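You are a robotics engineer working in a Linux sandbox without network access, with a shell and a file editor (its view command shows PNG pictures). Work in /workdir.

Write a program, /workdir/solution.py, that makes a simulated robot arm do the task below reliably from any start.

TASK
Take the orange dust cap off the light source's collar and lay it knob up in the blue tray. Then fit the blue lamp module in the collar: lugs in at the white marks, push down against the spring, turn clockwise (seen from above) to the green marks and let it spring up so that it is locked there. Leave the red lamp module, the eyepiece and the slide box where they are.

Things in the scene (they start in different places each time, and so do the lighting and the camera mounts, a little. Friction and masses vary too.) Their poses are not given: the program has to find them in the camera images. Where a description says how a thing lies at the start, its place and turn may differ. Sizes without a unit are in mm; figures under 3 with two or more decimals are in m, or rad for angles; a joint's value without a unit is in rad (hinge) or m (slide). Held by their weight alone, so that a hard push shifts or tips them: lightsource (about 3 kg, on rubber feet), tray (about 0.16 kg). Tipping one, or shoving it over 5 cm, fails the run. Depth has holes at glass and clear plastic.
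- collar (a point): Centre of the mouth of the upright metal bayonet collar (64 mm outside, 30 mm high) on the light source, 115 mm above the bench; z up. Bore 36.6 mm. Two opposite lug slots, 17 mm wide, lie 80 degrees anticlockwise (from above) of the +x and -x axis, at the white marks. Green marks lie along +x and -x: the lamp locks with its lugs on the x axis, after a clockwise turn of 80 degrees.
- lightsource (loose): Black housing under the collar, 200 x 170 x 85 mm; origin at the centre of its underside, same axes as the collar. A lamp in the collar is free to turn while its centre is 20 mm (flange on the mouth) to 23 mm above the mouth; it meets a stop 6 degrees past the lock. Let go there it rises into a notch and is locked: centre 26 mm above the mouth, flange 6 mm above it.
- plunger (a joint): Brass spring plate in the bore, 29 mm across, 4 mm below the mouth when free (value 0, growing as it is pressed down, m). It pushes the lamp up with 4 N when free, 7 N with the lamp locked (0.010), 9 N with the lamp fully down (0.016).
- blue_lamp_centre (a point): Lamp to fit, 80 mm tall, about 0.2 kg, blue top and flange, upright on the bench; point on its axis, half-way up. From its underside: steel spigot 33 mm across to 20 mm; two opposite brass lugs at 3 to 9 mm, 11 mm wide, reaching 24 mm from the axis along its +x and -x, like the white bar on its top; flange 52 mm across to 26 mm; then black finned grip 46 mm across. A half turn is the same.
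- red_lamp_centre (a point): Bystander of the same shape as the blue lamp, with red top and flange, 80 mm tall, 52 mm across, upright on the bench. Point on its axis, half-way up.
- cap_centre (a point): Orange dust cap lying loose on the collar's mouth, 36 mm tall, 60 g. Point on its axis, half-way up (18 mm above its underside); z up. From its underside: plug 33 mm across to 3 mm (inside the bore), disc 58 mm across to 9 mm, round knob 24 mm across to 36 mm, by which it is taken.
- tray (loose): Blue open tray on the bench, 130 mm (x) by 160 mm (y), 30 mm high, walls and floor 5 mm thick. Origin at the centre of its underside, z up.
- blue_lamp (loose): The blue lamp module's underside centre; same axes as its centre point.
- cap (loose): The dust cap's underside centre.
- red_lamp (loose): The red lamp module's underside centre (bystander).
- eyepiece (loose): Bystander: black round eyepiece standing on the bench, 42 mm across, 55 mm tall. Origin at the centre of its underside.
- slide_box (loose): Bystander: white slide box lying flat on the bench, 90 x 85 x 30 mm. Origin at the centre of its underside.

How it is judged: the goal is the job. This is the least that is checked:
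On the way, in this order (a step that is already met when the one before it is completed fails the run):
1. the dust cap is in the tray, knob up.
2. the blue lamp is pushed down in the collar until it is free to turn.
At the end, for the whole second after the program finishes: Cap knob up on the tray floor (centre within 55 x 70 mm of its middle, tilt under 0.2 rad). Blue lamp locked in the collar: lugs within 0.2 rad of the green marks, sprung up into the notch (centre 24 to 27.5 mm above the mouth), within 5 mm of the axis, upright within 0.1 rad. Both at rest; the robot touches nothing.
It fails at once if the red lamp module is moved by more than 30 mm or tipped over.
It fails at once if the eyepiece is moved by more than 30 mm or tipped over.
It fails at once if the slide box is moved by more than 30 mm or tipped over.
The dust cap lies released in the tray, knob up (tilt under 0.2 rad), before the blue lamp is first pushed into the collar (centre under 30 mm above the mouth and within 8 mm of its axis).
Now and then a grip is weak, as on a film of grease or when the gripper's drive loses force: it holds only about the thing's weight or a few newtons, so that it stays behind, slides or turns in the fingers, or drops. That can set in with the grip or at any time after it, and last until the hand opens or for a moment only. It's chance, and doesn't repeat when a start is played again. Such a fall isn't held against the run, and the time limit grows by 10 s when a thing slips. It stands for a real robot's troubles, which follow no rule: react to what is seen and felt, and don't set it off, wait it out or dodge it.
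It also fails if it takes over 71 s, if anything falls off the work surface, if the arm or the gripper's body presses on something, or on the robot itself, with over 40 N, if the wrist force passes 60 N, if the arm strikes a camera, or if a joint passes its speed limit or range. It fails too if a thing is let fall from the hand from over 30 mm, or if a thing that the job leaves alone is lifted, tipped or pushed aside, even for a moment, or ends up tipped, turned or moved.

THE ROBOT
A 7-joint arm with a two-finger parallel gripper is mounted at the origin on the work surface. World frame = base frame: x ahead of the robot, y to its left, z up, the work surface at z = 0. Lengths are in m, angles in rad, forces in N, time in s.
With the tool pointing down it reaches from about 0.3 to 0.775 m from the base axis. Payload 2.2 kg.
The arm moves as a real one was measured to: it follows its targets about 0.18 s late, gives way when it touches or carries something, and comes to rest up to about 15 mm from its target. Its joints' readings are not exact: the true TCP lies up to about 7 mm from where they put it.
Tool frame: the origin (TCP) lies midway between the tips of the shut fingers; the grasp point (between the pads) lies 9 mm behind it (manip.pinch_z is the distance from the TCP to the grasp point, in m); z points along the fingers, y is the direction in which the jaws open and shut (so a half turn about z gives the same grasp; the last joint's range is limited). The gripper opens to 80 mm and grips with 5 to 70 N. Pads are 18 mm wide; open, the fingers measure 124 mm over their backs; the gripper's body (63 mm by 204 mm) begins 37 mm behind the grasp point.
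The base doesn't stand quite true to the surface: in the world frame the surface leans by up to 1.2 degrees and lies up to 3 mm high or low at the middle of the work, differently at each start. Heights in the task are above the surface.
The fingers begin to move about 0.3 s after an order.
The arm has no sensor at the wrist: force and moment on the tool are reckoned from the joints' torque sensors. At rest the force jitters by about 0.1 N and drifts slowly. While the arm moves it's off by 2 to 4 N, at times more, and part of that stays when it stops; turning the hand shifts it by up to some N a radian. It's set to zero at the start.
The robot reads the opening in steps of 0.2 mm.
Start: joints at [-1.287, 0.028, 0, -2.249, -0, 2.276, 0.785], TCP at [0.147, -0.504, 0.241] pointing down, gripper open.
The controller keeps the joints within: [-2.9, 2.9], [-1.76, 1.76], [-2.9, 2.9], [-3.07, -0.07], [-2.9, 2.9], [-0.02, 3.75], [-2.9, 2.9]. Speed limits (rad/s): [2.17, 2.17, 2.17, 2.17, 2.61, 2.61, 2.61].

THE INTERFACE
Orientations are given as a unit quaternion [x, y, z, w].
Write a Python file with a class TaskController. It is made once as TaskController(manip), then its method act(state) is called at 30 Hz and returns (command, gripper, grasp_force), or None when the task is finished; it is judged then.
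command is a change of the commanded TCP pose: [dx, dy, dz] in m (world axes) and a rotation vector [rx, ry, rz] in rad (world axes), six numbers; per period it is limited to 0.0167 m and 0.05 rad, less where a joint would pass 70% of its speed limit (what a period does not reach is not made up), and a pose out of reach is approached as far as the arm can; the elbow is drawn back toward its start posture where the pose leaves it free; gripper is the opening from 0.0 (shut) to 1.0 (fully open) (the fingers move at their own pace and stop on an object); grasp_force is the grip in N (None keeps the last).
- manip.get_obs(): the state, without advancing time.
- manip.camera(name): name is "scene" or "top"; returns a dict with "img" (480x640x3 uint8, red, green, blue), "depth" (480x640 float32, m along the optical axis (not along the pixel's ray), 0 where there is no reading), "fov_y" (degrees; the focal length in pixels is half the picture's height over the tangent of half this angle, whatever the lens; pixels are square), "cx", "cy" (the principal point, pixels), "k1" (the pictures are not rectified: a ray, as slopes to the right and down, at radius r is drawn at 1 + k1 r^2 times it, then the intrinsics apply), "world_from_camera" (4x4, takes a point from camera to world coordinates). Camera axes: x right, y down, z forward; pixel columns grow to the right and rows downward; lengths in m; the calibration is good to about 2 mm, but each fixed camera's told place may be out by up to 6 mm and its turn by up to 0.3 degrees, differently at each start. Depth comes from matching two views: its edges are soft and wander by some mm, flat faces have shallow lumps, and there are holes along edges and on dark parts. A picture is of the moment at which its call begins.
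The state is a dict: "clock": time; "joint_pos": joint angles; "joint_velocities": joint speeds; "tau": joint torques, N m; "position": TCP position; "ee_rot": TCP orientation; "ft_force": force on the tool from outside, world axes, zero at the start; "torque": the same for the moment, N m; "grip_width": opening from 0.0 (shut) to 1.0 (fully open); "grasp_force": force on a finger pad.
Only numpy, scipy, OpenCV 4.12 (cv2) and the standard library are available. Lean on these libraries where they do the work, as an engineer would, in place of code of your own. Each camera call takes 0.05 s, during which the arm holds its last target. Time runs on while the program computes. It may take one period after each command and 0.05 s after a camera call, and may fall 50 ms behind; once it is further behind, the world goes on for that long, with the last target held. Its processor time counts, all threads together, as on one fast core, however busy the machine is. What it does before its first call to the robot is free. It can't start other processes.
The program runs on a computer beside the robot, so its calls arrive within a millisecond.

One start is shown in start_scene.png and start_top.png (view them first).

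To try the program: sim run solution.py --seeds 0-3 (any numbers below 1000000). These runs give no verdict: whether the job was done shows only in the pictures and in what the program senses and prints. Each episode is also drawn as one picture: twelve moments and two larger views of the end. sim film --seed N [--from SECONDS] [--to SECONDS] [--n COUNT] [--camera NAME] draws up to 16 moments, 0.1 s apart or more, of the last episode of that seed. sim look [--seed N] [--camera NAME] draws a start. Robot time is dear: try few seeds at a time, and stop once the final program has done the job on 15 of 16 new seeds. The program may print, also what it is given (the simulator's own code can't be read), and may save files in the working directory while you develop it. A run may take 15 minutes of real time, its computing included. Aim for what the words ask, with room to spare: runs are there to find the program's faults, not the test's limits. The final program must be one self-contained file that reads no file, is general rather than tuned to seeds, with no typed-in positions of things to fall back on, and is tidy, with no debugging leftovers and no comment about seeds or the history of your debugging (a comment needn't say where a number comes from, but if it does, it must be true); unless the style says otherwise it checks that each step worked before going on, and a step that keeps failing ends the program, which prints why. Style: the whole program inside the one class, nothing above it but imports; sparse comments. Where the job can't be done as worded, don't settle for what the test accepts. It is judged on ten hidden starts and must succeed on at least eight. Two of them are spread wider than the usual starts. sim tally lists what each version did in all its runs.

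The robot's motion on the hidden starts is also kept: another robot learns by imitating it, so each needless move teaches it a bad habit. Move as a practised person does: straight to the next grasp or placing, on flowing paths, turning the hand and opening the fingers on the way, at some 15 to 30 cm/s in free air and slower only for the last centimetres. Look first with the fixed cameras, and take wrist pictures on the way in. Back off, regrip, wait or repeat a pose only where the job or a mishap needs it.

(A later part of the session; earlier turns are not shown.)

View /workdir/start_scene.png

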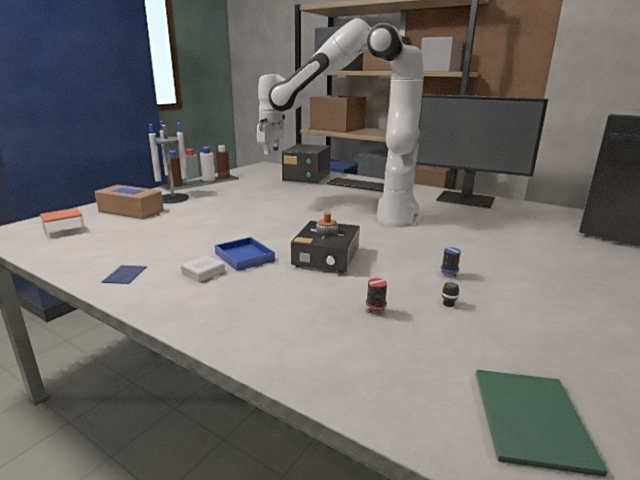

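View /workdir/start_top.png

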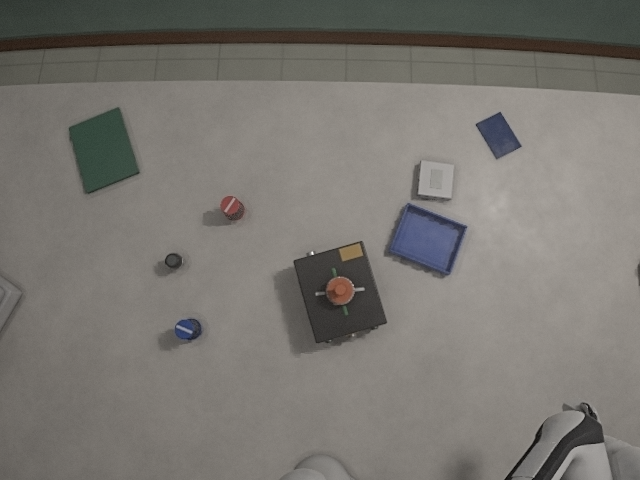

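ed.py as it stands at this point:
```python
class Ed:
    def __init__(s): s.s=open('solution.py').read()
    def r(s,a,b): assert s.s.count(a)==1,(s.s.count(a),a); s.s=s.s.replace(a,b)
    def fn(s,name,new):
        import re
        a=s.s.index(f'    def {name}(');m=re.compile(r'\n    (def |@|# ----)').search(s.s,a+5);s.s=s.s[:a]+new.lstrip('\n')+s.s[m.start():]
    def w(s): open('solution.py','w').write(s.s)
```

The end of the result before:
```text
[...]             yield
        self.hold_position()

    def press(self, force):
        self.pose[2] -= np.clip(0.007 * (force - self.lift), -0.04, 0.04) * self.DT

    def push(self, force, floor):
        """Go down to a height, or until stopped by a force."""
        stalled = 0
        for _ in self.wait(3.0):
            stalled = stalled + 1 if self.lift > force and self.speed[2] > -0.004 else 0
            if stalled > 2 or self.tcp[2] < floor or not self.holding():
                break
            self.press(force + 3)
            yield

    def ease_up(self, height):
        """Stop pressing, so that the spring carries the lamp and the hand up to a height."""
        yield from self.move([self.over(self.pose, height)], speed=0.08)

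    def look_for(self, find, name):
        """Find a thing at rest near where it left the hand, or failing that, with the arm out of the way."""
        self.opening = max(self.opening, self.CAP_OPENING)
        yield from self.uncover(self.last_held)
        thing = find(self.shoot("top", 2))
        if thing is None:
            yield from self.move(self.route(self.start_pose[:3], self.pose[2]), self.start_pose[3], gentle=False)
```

```bash
cd /workdir; python3 - <<'E'
from ed import Ed
e=Ed()
e.r('''        self.fixtures = self.without_cap_and_lamp(view, lamp)
''','''        without_cap = self.erased(view, self.over(self.collar, self.MOUTH), 0.03)
        without_both = self.erased(without_cap, lamp["base"], 0.07)
''')
e.r('''            if (yield from self.move_cap(cap)):
                plan''','''            self.fixtures = without_cap
            if (yield from self.move_cap(cap)):
                self.fixtures = without_both
                plan''')
e.r('''                plan = None
                break''','''                self.fixtures, plan = without_both, None
                break''')
e.r('''            cap = yield from self.look_for''','''            print("The cap is not seen in the tray; looking for it.")
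            cap = yield from self.look_for''')
e.r('''                print("Done: the cap is in the tray and the lamp is locked.")
                return
''','''                angle, height = self.lock_state(lamp)
                print(f"Done: cap in the tray, lamp locked {np.degrees(angle):+.1f} degrees from the green marks, "
                      f"its centre {1000 * height:.1f} mm above the mouth.")
                return
            print("The lamp is not locked yet; taking it again.")
''')
e.fn('locked','''
    def lock_state(self, lamp):
        """Angle of the lugs from the green marks, and height of the lamp's centre above the mouth."""
        return self.half_turn(lamp["lugs"] - self.lock_yaw), lamp["base"][2] + self.LAMP_TOP / 2 - self.MOUTH

    def locked(self, lamp):
        if lamp["lugs"] is None or not self.engaged(lamp):
            return False
        angle, height = self.lock_state(lamp)
        return height > 0.0225 and -0.15 < angle < (0.12 if height > 0.025 else 0.07)
''')
e.r('''        return np.linalg.norm(lamp["base"] - self.over(self.collar, self.MOUTH - 0.016)) < 0.007''','''        return np.linalg.norm(lamp["base"][:2] - self.collar) < 0.006 and lamp["base"][2] < self.MOUTH - 0.0085''')
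e.fn('without_cap_and_lamp','''
    def erased(self, view, base, height):
        """A view with a round upright thing flattened, soft depth edges and all."""
        ring = base + self.over(0.036 * self.heading(np.arange(16) * np.pi / 8).T, 0.0)
        hull = cv2.convexHull(np.int32(self.project(view, np.vstack([ring, ring + height * self.UP])).round()))
        pts = view["pts"].copy()
        inside = cv2.fillConvexPoly(np.zeros(pts.shape[:2], np.uint8), hull, 1) > 0
        pts[inside, 2] = np.minimum(pts[inside, 2], base[2])
        return dict(view, pts=pts)
''')
e.r('''        rim = self.MOUTH + hold
        yield from self.move([self.over(mouth, rim + 0.012), self.over(mouth, rim)], speed=0.03, end_speed=0.025, blend=0.003)
        return hold if self.holding() else None
''','''        yield from self.descend(self.over(mouth, self.MOUTH + hold), yaw)
        return hold if self.holding() else None

    def descend(self, goal, yaw):
        """Go down to a point, slowly while still to one side of it."""
        while self.pose[2] > goal[2]:
            self.pose[[0, 1, 3]] += 0.3 * (np.r_[goal[:2], yaw] - self.pose[[0, 1, 3]])
            on_course = np.linalg.norm((self.tcp - goal)[:2]) < 0.001 + 0.3 * (self.pose[2] - goal[2])
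            self.pose[2] -= (0.03 if on_course else 0.012) * self.DT
            yield
''')
e.r('''        start, level = self.pose.copy()''','''        print("The lamp rests on the mouth; feeling for the way in.")
        start, level = self.pose.copy()''')
e.r('''            swept = self.pose[3] - entry
            yield from self.lock(self.pose[3] + np.clip(swept, -0.06, 0.06) - self.LOCK_TURN
                                 if not self.engaged(lamp) else entry - self.LOCK_TURN)
''','''            if not self.engaged(lamp):
                entry = self.pose[3] + np.clip(self.pose[3] - entry, -0.06, 0.06)
            yield from self.lock(entry - self.LOCK_TURN)
''')
e.r('1.25 * img[..., 0] + 5','1.18 * img[..., 0] + 5');e.r('< 0.045), 1200)','< 0.045), 600)')
e.r('abs(long - 0.16) < 0.03 and abs(short - 0.13) < 0.03','abs(long - 0.16) < 0.04 and abs(short - 0.13) < 0.04')
e.r('blueness > -2','blueness > -4')
e.r('''        self.shift, self.shift_used = np.zeros(3), np.zeros(3)
''','''        self.shift, self.shift_used = np.zeros(3), np.zeros(3)  # the arm's reading less the TCP as seen
''')
e.r('self.lift = 0.0\n','self.lift = 0.0  # smoothed upward force on the tool\n')
e.w()
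E
grep -n "dbg" solution.py; awk 'length>120' solution.py; sim run solution.py --seeds 100-103
```

```text
            rotation = Rotation.from_rotvec(Rotation.from_euler("z", self.bearing(position)).apply(self.tilt)) * rotation
        labels = cv2.connectedComponents(np.uint8((grey > level) & (np.linalg.norm(grid - centre, axis=-1) < 0.0175)))[1]
seed 100: ran (22.45 s)
  peaks (forces smoothed over 0.04 s; joint_speed as a share of its limit): {'wrist_N': 16.58, 'joint_speed': 0.63}
  printed:
    Done: cap in the tray, lamp locked -1.6 degrees from the green marks, its centre 25.3 mm above the mouth.
seed 101: ran (22.38 s)
  peaks (forces smoothed over 0.04 s; joint_speed as a share of its limit): {'wrist_N': 18.6, 'joint_speed': 0.48}
  printed:
    Done: cap in the tray, lamp locked -0.4 degrees from the green marks, its centre 24.9 mm above the mouth.
seed 102: ran (21.05 s)
  peaks (forces smoothed over 0.04 s; joint_speed as a share of its limit): {'wrist_N': 26.73, 'joint_speed': 0.51}
  printed:
    Done: cap in the tray, lamp locked +0.2 degrees from the green marks, its centre 24.9 mm above the mouth.
seed 103: ran (22.55 s)
  peaks (forces smoothed over 0.04 s; joint_speed as a share of its limit): {'wrist_N': 17.2, 'joint_speed': 0.48}
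  printed:
    Done: cap in the tray, lamp locked -1.4 degrees from the green marks, its centre 26.7 mm above the mouth.
seed 100 drawn, picture: /workdir/pics/film_36_100.png
seed 101 drawn, picture: /workdir/pics/film_36_101.png
seed 102 drawn, picture: /workdir/pics/film_36_102.png
seed 103 drawn, picture: /workdir/pics/film_36_103.png
4 run
```

```bash
cd /workdir; cat > ends.py <<'E'
import cv2,numpy as np,sys,glob
r=[]
for s in sys.argv[1:]:
    f=max(glob.glob(f'pics/film_*_{s}.png'),key=lambda f:int(f.split('_')[1]));im=cv2.imread(f)
    r.append(np.hstack([cv2.resize(im[:225,:300],(600,450),interpolation=2)[150:370,140:500],im[675:,:600][100:320,80:520],im[675:,600:][150:370,140:500]]))
cv2.imwrite('pics/z.png',cv2.resize(np.vstack(r),None,fx=1.4,fy=1.4))
E
python3 ends.py 100 101 102 103; sim film --seed 102 --from 2.5 --to 18 --n 16
```

View /workdir/pics/z.png

```text
picture: /workdir/pics/part_2_102.png
```

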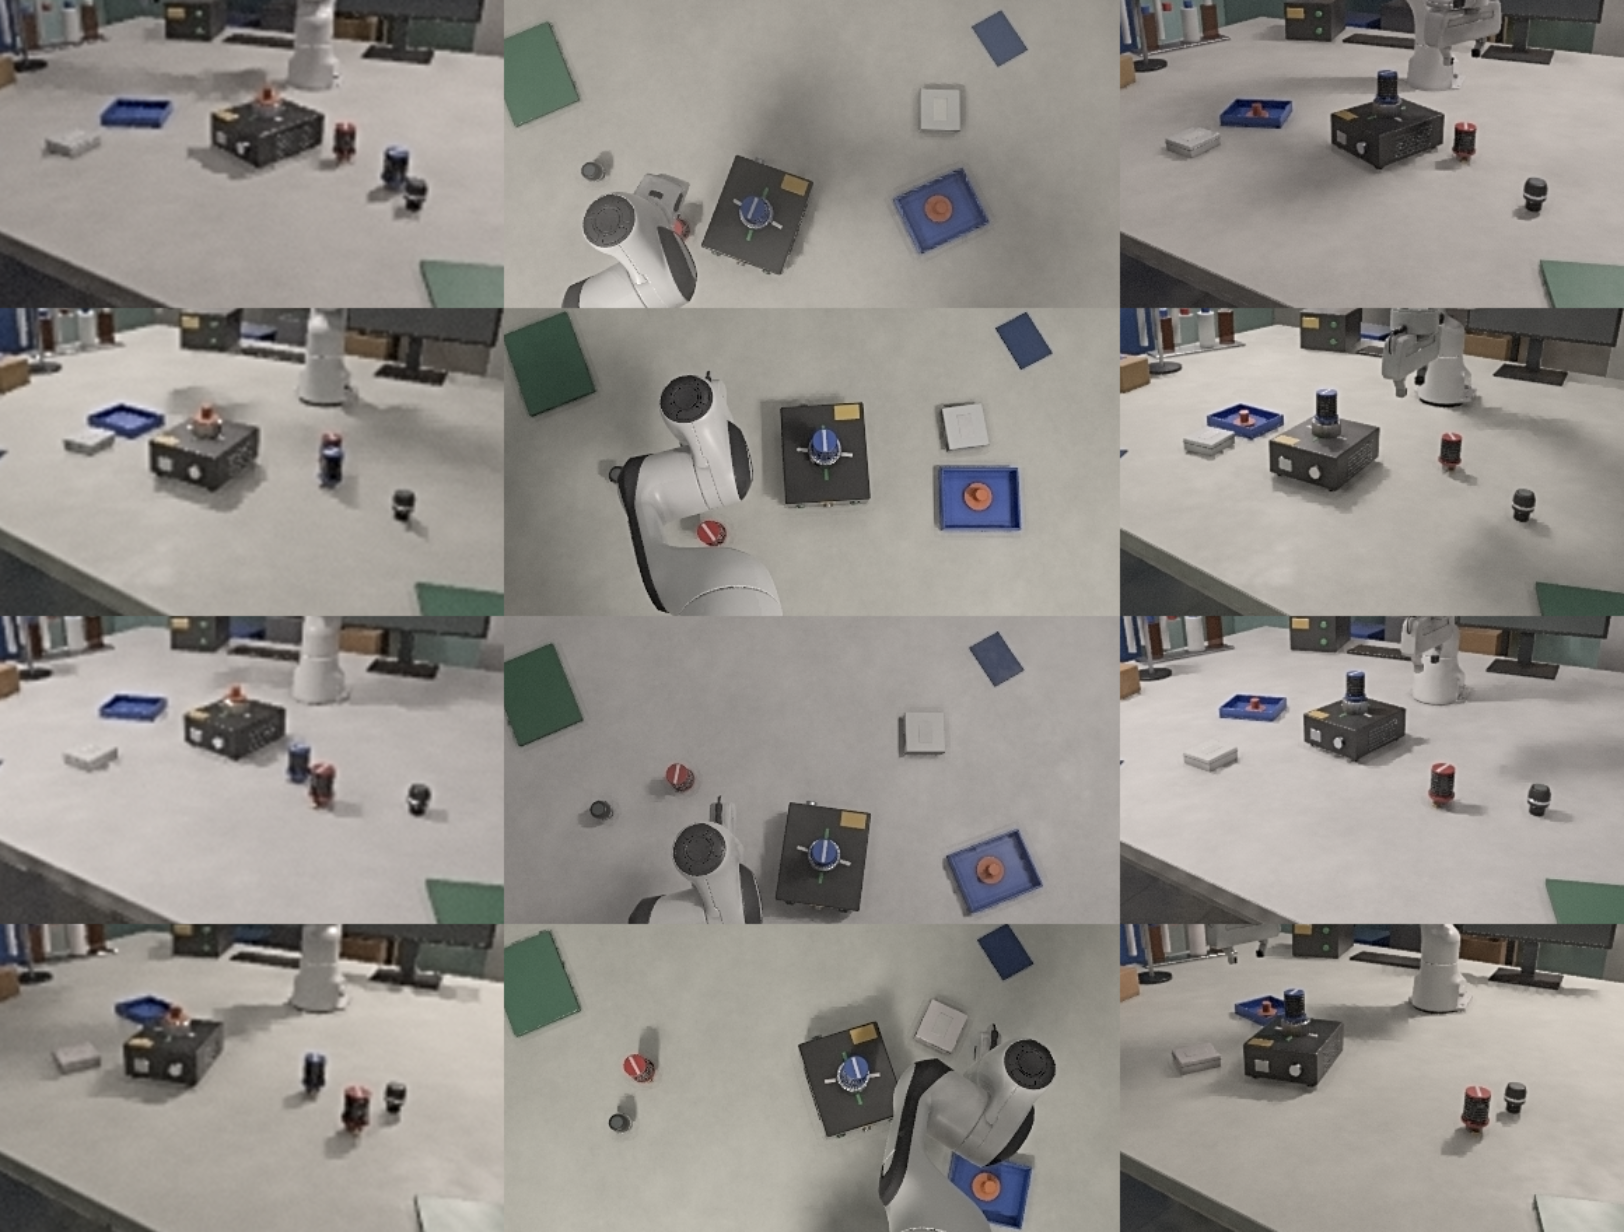

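```bash
cd /workdir; python3 - <<'E'
from ed import Ed
e=Ed()
e.r('''            rotation = Rotation.from_rotvec(Rotation.from_euler("z", self.bearing(position)).apply(self.tilt)) * rotation''','''            tilt = Rotation.from_euler("z", self.bearing(position)).apply(self.tilt)
            rotation = Rotation.from_rotvec(tilt) * rotation''')
e.r('''        labels = cv2.connectedComponents(np.uint8((grey > level) & (np.linalg.norm(grid - centre, axis=-1) < 0.0175)))[1]''','''        inner = np.linalg.norm(grid - centre, axis=-1) < 0.0175
        labels = cv2.connectedComponents(np.uint8(inner & (grey > level)))[1]''')
e.w()
E
(cat solution.py; cat <<'E'
def job(s):
    v=s.fixtures=s.shoot('top',2);s.collar,s.lock_yaw=s.find_collar(v);s.tray,_=s.find_tray(v);l=s.find_lamp(v)
    s.fixtures=s.erased(s.erased(v,s.over(s.collar,s.MOUTH),.03),l['base'],.07)
    sc=s.shoot('scene');p0=sc['pose'][:2,3].copy();s.register_scene_camera();s.start_servo(v['bench'])
    col=s.sample(v,s.near_side(v,l['base'][:2],.024,np.r_[.018:.031:.002,.074:.083:.002],1.1)).mean((0,1))
    pl=s.roomiest(s.poses_at(s.over(s.tray,.021)),.044,.5);s.pose=pl;g,t=s.plan_lamp_grasp(l)
    print('@',s.collar.round(2),s.tray.round(2),l['base'][:2].round(2),'blue %.0f'%(col[2]-col[0]),'reg',((sc['pose'][:2,3]-p0)*1e3).round(),'knob %.1f'%(1e3*s.by_flanks(sc,s.collar,.012,.135,.145)),'gaps %.0f %.0f'%(20-5*s.crowding(pl[None],.044)[0],20-5*s.crowding(g[None],.074)[0]),'turn %.1f %.1f'%(s.twist(g)-s.twist(pl),t))
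    return;yield
TaskController.job=job
E
) > look.py; sim run look.py --seeds 200-229 | grep -E "@|Stop|Error"; sed -n '/def uncover/,/def sight_wrist/p' solution.py
```

```text
    @ [0.64 0.  ] [ 0.56 -0.3 ] [0.53 0.42] blue 17 reg [-4. -4.] knob -0.0 gaps 20 20 turn 0.0 0.5
    @ [0.59 0.07] [ 0.47 -0.42] [0.55 0.28] blue 14 reg [ 1. -1.] knob 0.0 gaps 20 20 turn -0.8 0.5
    @ [0.6  0.01] [ 0.5 -0.4] [0.51 0.27] blue 15 reg [ 0. -0.] knob 0.1 gaps 20 20 turn 1.1 -0.8
    @ [ 0.57 -0.08] [ 0.34 -0.25] [0.42 0.42] blue 16 reg [-8. 13.] knob 0.1 gaps 20 20 turn 0.0 0.5
    @ [0.61 0.06] [ 0.41 -0.22] [0.53 0.35] blue 11 reg [ 8. -2.] knob 0.0 gaps 20 20 turn 0.6 -0.1
    @ [0.66 0.02] [ 0.58 -0.41] [0.49 0.21] blue 11 reg [-2.  2.] knob 0.0 gaps 20 20 turn 0.0 0.8
    @ [ 0.54 -0.07] [ 0.58 -0.39] [0.52 0.31] blue 13 reg [8. 0.] knob 0.1 gaps 20 20 turn -0.8 -0.2
    @ [ 0.59 -0.04] [ 0.43 -0.25] [0.51 0.21] blue 13 reg [ 2. -2.] knob 0.0 gaps 20 20 turn 0.0 -0.6
    @ [ 0.65 -0.06] [ 0.56 -0.3 ] [0.52 0.2 ] blue 20 reg [-2. -5.] knob -0.0 gaps 20 20 turn -0.6 0.5
    @ [0.6  0.04] [ 0.5  -0.48] [0.59 0.37] blue 13 reg [-1. -9.] knob -0.0 gaps 20 20 turn 0.2 -0.3
    @ [ 0.64 -0.07] [ 0.55 -0.36] [0.53 0.19] blue 14 reg [ -2. -13.] knob -0.0 gaps 20 20 turn -0.8 0.8
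    @ [0.62 0.1 ] [ 0.55 -0.17] [0.37 0.3 ] blue 12 reg [-6. -3.] knob 0.1 gaps 20 20 turn 0.0 0.9
    @ [ 0.55 -0.05] [ 0.48 -0.27] [0.53 0.18] blue 10 reg [ 7. -5.] knob 0.0 gaps 19 20 turn 0.3 -0.4
    @ [0.59 0.1 ] [ 0.36 -0.31] [0.48 0.33] blue 12 reg [-8.  4.] knob 0.1 gaps 20 20 turn 0.9 -1.8
    @ [ 0.63 -0.12] [ 0.36 -0.26] [0.44 0.26] blue 10 reg [-4. -4.] knob 0.1 gaps 20 20 turn 0.0 1.0
    @ [ 0.68 -0.12] [ 0.49 -0.29] [0.59 0.34] blue 11 reg [-4. 18.] knob -0.2 gaps 20 20 turn -0.6 -0.7
    @ [0.58 0.12] [ 0.51 -0.31] [0.31 0.36] blue 12 reg [-4. 10.] knob 0.0 gaps 20 20 turn 0.0 0.7
    @ [0.68 0.06] [ 0.46 -0.4 ] [0.64 0.33] blue 18 reg [1. 2.] knob -0.0 gaps 20 20 turn 0.1 -1.1
    @ [0.55 0.04] [ 0.46 -0.4 ] [0.48 0.25] blue 9 reg [ 2. -7.] knob 0.1 gaps 20 20 turn 0.0 0.1
    @ [ 0.65 -0.05] [ 0.39 -0.4 ] [0.43 0.33] blue 16 reg [-0. -1.] knob -0.0 gaps 20 20 turn -0.0 0.5
    @ [ 0.51 -0.11] [ 0.37 -0.38] [0.54 0.16] blue 12 reg [-2. -2.] knob 0.0 gaps 20 20 turn 0.0 0.3
    @ [ 0.52 -0.08] [ 0.33 -0.33] [0.35 0.34] blue 1 reg [-7. 10.] knob 0.0 gaps 20 20 turn 0.0 0.7
    @ [ 0.57 -0.09] [ 0.51 -0.41] [0.4  0.35] blue 7 reg [-1. -2.] knob -0.0 gaps 20 20 turn 0.0 0.1
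    @ [0.7  0.06] [ 0.38 -0.42] [0.57 0.25] blue 9 reg [-0.  5.] knob 0.1 gaps 20 17 turn 0.1 -0.3
    @ [ 0.48 -0.14] [ 0.5  -0.41] [0.52 0.18] blue 12 reg [-0.  6.] knob 0.1 gaps 20 20 turn 1.2 -1.0
    @ [ 0.67 -0.01] [ 0.5  -0.21] [0.57 0.27] blue 8 reg [ 9. -3.] knob 0.0 gaps 20 20 turn -0.2 -0.4
    @ [0.62 0.  ] [ 0.56 -0.35] [0.63 0.24] blue 10 reg [ 4. -8.] knob 0.0 gaps 20 20 turn -0.2 0.2
    @ [0.46 0.09] [ 0.48 -0.35] [0.46 0.32] blue 10 reg [-5. -3.] knob 0.1 gaps 20 20 turn 0.0 1.0
    @ [ 0.48 -0.06] [ 0.38 -0.42] [0.63 0.2 ] blue 5 reg [-7. -4.] knob 0.2 gaps 20 20 turn 0.0 -1.1
    @ [0.62 0.05] [ 0.57 -0.24] [0.35 0.4 ] blue 12 reg [-11.   6.] knob 0.0 gaps 20 20 turn 0.0 -0.3
    def uncover(self, point):
        """Lift the hand and swing it just out of the top camera's line of sight to a point."""
        line = point + np.c_[[0, 0.4]] * (self.cams["top"]["pose"][:3, 3] - point)
        bearings, radii = self.bearing(line.T), np.hypot(line[:, 0], line[:, 1])
        right, left = min(bearings - 0.2 / radii), max(bearings + 0.16 / radii)
        now = self.bearing(self.pose)
        top = max(self.pose[2] + 0.01, self.MOUTH + 0.1)
        points = [self.over(self.pose, top)]
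        if right < now < left:
            side = min(left, right, key=lambda bearing: abs(bearing - now))
            points.append(self.over(np.clip(np.hypot(*self.pose[:2]), 0.4, 0.7) * self.heading(side), top))
        yield from self.move(points, blend=0.03, gentle=False)
        yield from self.settle(0.012)

    def poses_at(self, tcp, lean=0.0):
        return np.array([[*tcp, twist + self.bearing(tcp), lean] for twist in self.TWISTS])

    def poses_along(self, point, axis, leans, beyond):
        """Poses with level jaws across a slanting axis, leaning to its top, the fingertips beyond a point on it."""
        poses = np.array([[*point, self.bearing(axis) + k * np.pi, (-1) ** k * lean]
                          for k in range(-2, 3) for lean in leans])
        poses[:, :3] += self.attitude(poses).apply([0, 0, beyond])
        return poses[(self.twist(poses.T) > self.TWISTS[0]) & (self.twist(poses.T) < self.TWISTS[-1])]

    def open_spot(self, near):
        """A place on the bench near a point, well within reach and well away from everything."""
        spots = np.array([radius * self.heading(angle) for radius in np.arange(0.42, 0.59, 0.02)
                          for angle in np.arange(-1.2, 1.2, 0.04)])
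        room = KDTree(self.obstacles()[:, :2]).query(spots)[0]
        return spots[np.argmax(np.minimum(room, 0.17) - 0.15 * np.linalg.norm(spots - near[:2], axis=1))]

    def obstacles(self):
        p = self.fixtures["pts"][::2, ::2].reshape(-1, 3)
        return p[(p[:, 2] > 0.015) & (p[:, 2] < 0.13)]

    def roomiest(self, poses, opening, twist=MID_TWIST):
        return poses[np.argmin(self.crowding(poses, opening) + 0.5 * abs(self.twist(poses.T) - twist))]

    def crowding(self, poses, opening):
        """Cost of each hand pose for bringing fingers, body or wrist near other things, or for straining the arm."""
        leaning, p = poses[:, 4].any(), self.obstacles()
        p = p[np.linalg.norm(p[:, :2] - poses[0, :2], axis=1) < (0.25 if leaning else 0.14)]
        if leaning:
            p = np.vstack([p, p * [1, 1, 0.5]])
        frames = self.attitude(poses).as_matrix()
        x, y, z = np.moveaxis((p - poses[:, None, :3]) @ frames, -1, 0)
        gap = np.full(len(poses), 0.02)
        for half_x, half_y, behind in ((0.012, opening / 2 + 0.022, 0.0), (0.032, 0.102, 0.046), (0.07, 0.07, 0.12)):
            distance = np.maximum(np.maximum(abs(x) - half_x, abs(y) - half_y), 1.3 * (z + behind))
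            gap = np.minimum(gap, distance.min(1, initial=1))
        twist = self.twist(poses.T)
        wrist_radius = np.linalg.norm(poses[:, :2] - 0.22 * frames[:, :2, 2], axis=1)
        lean_to_base = -poses[:, 4] * np.cos(twist)
        strain = (60 * np.maximum(wrist_radius - 0.68, 0) + 10 * np.maximum(lean_to_base - 0.2, 0)
                  + 6 * np.maximum(abs(twist - self.MID_TWIST) - 2, 0))
        return 200 * (0.02 - gap) + leaning * strain

    # ---- Motion ----

    def route(self, goal, top):
        """Up to a travel height, across (keeping off the base) and down."""
        start = self.pose[:3]
        if np.linalg.norm((goal - start)[:2]) < 0.01:
            return [goal] if start[2] > top - 0.005 else [self.over(goal, top), goal]
        points = [self.over(start, max(top, start[2] + 0.04))] if start[2] < top - 0.005 else []
        middle = (start + goal)[:2] / 2
        if np.linalg.norm(middle) < min(0.36, np.hypot(*start[:2]), np.hypot(*goal[:2])):
            points.append(self.over(0.38 * self.heading(self.bearing(middle)), top))
        return points + ([self.over(goal, top)] if goal[2] < top - 0.005 else []) + [goal]

    def move(self, points, yaw=None, lean=0.0, speed=0.28, end_speed=0.0, blend=0.055, gentle=True):
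        """Follow a polyline with rounded corners, turning on the way; yields the distance left."""
        corners = np.array([self.pose[:3], *points])
        path, u = [corners[:1]], np.linspace(0, 1, 40)[:, None]
        for a, b, c in zip(corners, corners[1:], corners[2:]):
            ends = []
            for end in (a, c):
                share = 0.7 if np.array_equal(end, corners[0]) or np.array_equal(end, corners[-1]) else 0.5
                ends.append(b + (end - b) * min(share, blend / (np.linalg.norm(end - b) + 1e-9)))
            path.append((1 - u) ** 2 * ends[0] + 2 * u * (1 - u) * b + u ** 2 * ends[1])
        path = np.vstack(path + [corners[-1:]])
        run = np.r_[0, np.cumsum(np.linalg.norm(np.diff(path, axis=0), axis=1) + 1e-7)]
        s, ds = np.linspace(0, run[-1], 200, retstep=True)
        path = np.column_stack([np.interp(s, run, axis) for axis in path.T])

        margin = min(0.05, 0.4 * s[-1]) if s[-1] > 0.04 else 0.0
        share = np.clip((s - margin) / (s[-1] - 2 * margin), 0, 1)
        rate = np.clip(np.minimum(share, 1 - share) * 5, 0, 1) if margin else np.ones_like(s)
        turn = np.array([self.pose[3] if yaw is None else yaw, lean]) - self.pose[3:]
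        path = np.c_[path, self.pose[3:] + np.outer(np.cumsum(rate) / rate.sum(), turn)]

        turn_per_m = np.linalg.norm(turn * [1, 2]) * rate / rate.sum() / ds + 1e-9
        bend = np.linalg.norm(np.gradient(np.gradient(path[:, :3], ds, axis=0), ds, axis=0), axis=1) + 1e-9
        v = np.minimum(np.minimum(speed, 1.25 / turn_per_m), np.sqrt(1.2 / bend))
        if gentle:
            v = np.minimum(v, max(end_speed, 0.04) + 3.5 * (s[-1] - s))
        v[0], v[-1] = 0.0, end_speed
        gain = 2 * ds * np.minimum(0.8, 5.0 / turn_per_m)
        for i in range(1, len(s)):
            v[i] = min(v[i], np.sqrt(v[i - 1] ** 2 + gain[i]))
        for i in range(len(s) - 2, -1, -1):
            v[i] = min(v[i], np.sqrt(v[i + 1] ** 2 + 0.5 * gain[i]))
        times = np.r_[0, np.cumsum(2 * ds / (v[1:] + v[:-1]))]
        t, clock = 0.0, self.state["clock"]
        while t < times[-1]:
            t += np.clip(self.state["clock"] - clock, self.DT, 1.6 * self.DT)
            clock = self.state["clock"]
            self.pose = np.array([np.interp(t, times, axis) for axis in path.T])
            yield s[-1] - np.interp(t, times, s)

    def wait(self, seconds):
        yield from range(round(seconds / self.DT))

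    def settle(self, tolerance):
        for _ in self.wait(1.5):
            if np.linalg.norm(self.tcp - self.pose[:3]) < tolerance:
                break
            yield

    def hold_position(self, count=3):
        """Hold the first position axes again, from where they are and without a jump in the command."""
        moved = (self.tcp - self.pose[:3])[:count] * (self.held_axes[:count] == 0)
        self.pose[:count] += moved
        self.model[:, :count] += moved
        self.error[:count] += moved
        self.trim[:count] -= moved
        self.held_axes[:count] = 1

    def start_servo(self, bench):
        self.bench, self.bench_rot = bench, Rotation.from_matrix(bench[:3, :3])
        state = self.manip.get_obs()
        position, rotation = self.hand_in_bench(state)
        self.pose = np.r_[position, self.bearing(rotation.apply([1, 0, 0])), 0.0]
        self.start_pose, self.sent = self.pose.copy(), (position, rotation)
        self.model, self.model_time = np.tile(self.pose, (4, 1)), state["clock"]
        self.model_speed, self.error = np.zeros(5), np.zeros(6)
        self.sense(state)

    def hand_in_bench(self, state):
        position = self.bench_rot.inv().apply(state["position"] - self.bench[:3, 3])
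        rotation = self.bench_rot.inv() * Rotation.from_quat(state["ee_rot"])
        if self.tilt is not None:
            tilt = Rotation.from_euler("z", self.bearing(position)).apply(self.tilt)
            rotation = Rotation.from_rotvec(tilt) * rotation
        return position, rotation

    def sense(self, state):
        self.state, self.width = state, 0.08 * state["grip_width"]
        self.lift += 0.3 * (state["ft_force"][2] - self.lift)
        if self.bench is None:
            return
        position, self.rotation = self.hand_in_bench(state)
        elapsed = state["clock"] - self.model_time
        self.speed = (position - self.position) / elapsed if elapsed > 0 else np.zeros(3)
        self.position, self.tcp = position, position - self.shift
        self.yaw = self.pose[3] + self.half_turn(self.bearing(self.rotation.apply([1, 0, 0])) - self.pose[3])
        # Two lags and a damped spring stand for the arm's delay, so the servo corrects only friction and sag.
        h = self.DT / 6
        for _ in range(round(elapsed / h)):
            self.model[1:3] += h * (self.model[:2] - self.model[1:3]) / 0.043
            self.model_speed += h * (self.model[2] - self.model[3] - 0.12 * self.model_speed) / 0.009
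            self.model[3] += h * self.model_speed
        due = self.model[3]
        error = np.r_[due[:3] - position, (self.attitude(due) * self.rotation.inv()).as_rotvec()]
        self.error, self.error_rate = error, (error - self.error) / max(elapsed, self.DT)
        self.model_time = state["clock"]

    def servo(self):
        """PID correction on the held axes; on the others the arm is left to give way."""
        self.shift_used += 0.25 * (self.shift - self.shift_used)
        self.model[0] = self.pose + np.r_[self.shift_used, 0, 0]
        kp, ki, kd = self.held_axes * np.repeat([[0.7, 0.5], [5.0, 4.5], [0.085, 0.0]], 3, axis=1)
        limit = np.repeat([0.025, 0.06], 3)
        wanted = self.trim + ki * self.DT * self.error
        self.trim = np.clip(wanted, -limit, limit)
        # In free air, more than friction explains means that the arm dropped part of a command: send it again.
        again = (wanted - self.trim) * (self.held_axes.all() and abs(self.lift) < 10)
        push = self.trim + np.clip(kp * self.error + kd * self.error_rate, -limit / 2, limit / 2)
        step = self.model[0, :3] + push[:3] - self.sent[0]
        spin = (Rotation.from_rotvec(push[3:]) * self.attitude(self.pose) * self.sent[1].inv()).as_rotvec()
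        step *= min(1, 0.016 / (np.linalg.norm(step) + 1e-9))
        spin *= min(1, 0.049 / (np.linalg.norm(spin) + 1e-9))
        self.sent = self.sent[0] + step, Rotation.from_rotvec(spin) * self.sent[1]
        return self.bench_rot.apply([step + again[:3], spin + again[3:]]).ravel()

    # ---- Vision ----

    def shoot(self, name, frames=1):
        state = self.manip.get_obs()
        shots = [self.manip.camera(name) for _ in range(frames)]
        if name not in self.cams:
            self.cams[name] = self.calibrate(shots[0])
        cam = self.cams[name]
        count = sum(np.float32(s["depth"] > 0) for s in shots)
        depth = sum(s["depth"] for s in shots) / np.where(count > 0, count, np.float32("nan"))
        img = sum(np.float32(s["img"]) for s in shots) / frames
        return dict(cam, state=state, img=img, pts=cv2.transform(cam["rays"] * depth[..., None], cam["pose"][:3]))

    def calibrate(self, shot):
        """Camera model, posed in the bench frame by a plane fit to the surface."""
        rows, cols = shot["depth"].shape
        f = rows / 2 / np.tan(np.radians(shot["fov_y"]) / 2)
        x, y = np.meshgrid(np.float32((np.arange(cols) - shot["cx"]) / f),
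                           np.float32((np.arange(rows) - shot["cy"]) / f))
        drawn, scale = x * x + y * y, 1.0
        for _ in range(6):
            scale = 1 + float(shot["k1"]) * drawn / scale ** 2
        rays = np.dstack([x / scale, y / scale, np.ones_like(x)])
        pose = np.array(shot["world_from_camera"])
        p = (rays * shot["depth"][..., None])[::3, ::3].reshape(-1, 3) @ pose[:3, :3].T + pose[:3, 3]
        p = p[self.in_reach(p) & (abs(p[:, 2]) < 0.03)]
        terms, keep = np.c_[p[:, :2], np.ones(len(p))], np.ones(len(p), bool)
        for band in (0.010, 0.005, 0.004, 0.004):
            fit = np.linalg.lstsq(terms[keep], p[keep, 2], rcond=None)[0]
            keep = abs(terms @ fit - p[:, 2]) < band
        bench = np.eye(4)
        bench[:3, :3] = Rotation.from_rotvec([fit[1], -fit[0], 0]).as_matrix()
        bench[2, 3] = fit[2]
        return dict(f=f, centre=np.array([shot["cx"], shot["cy"]]), k1=shot["k1"], rays=rays,
                    bench=bench, pose=np.linalg.inv(bench) @ pose)

    def sight_wrist(self):
```

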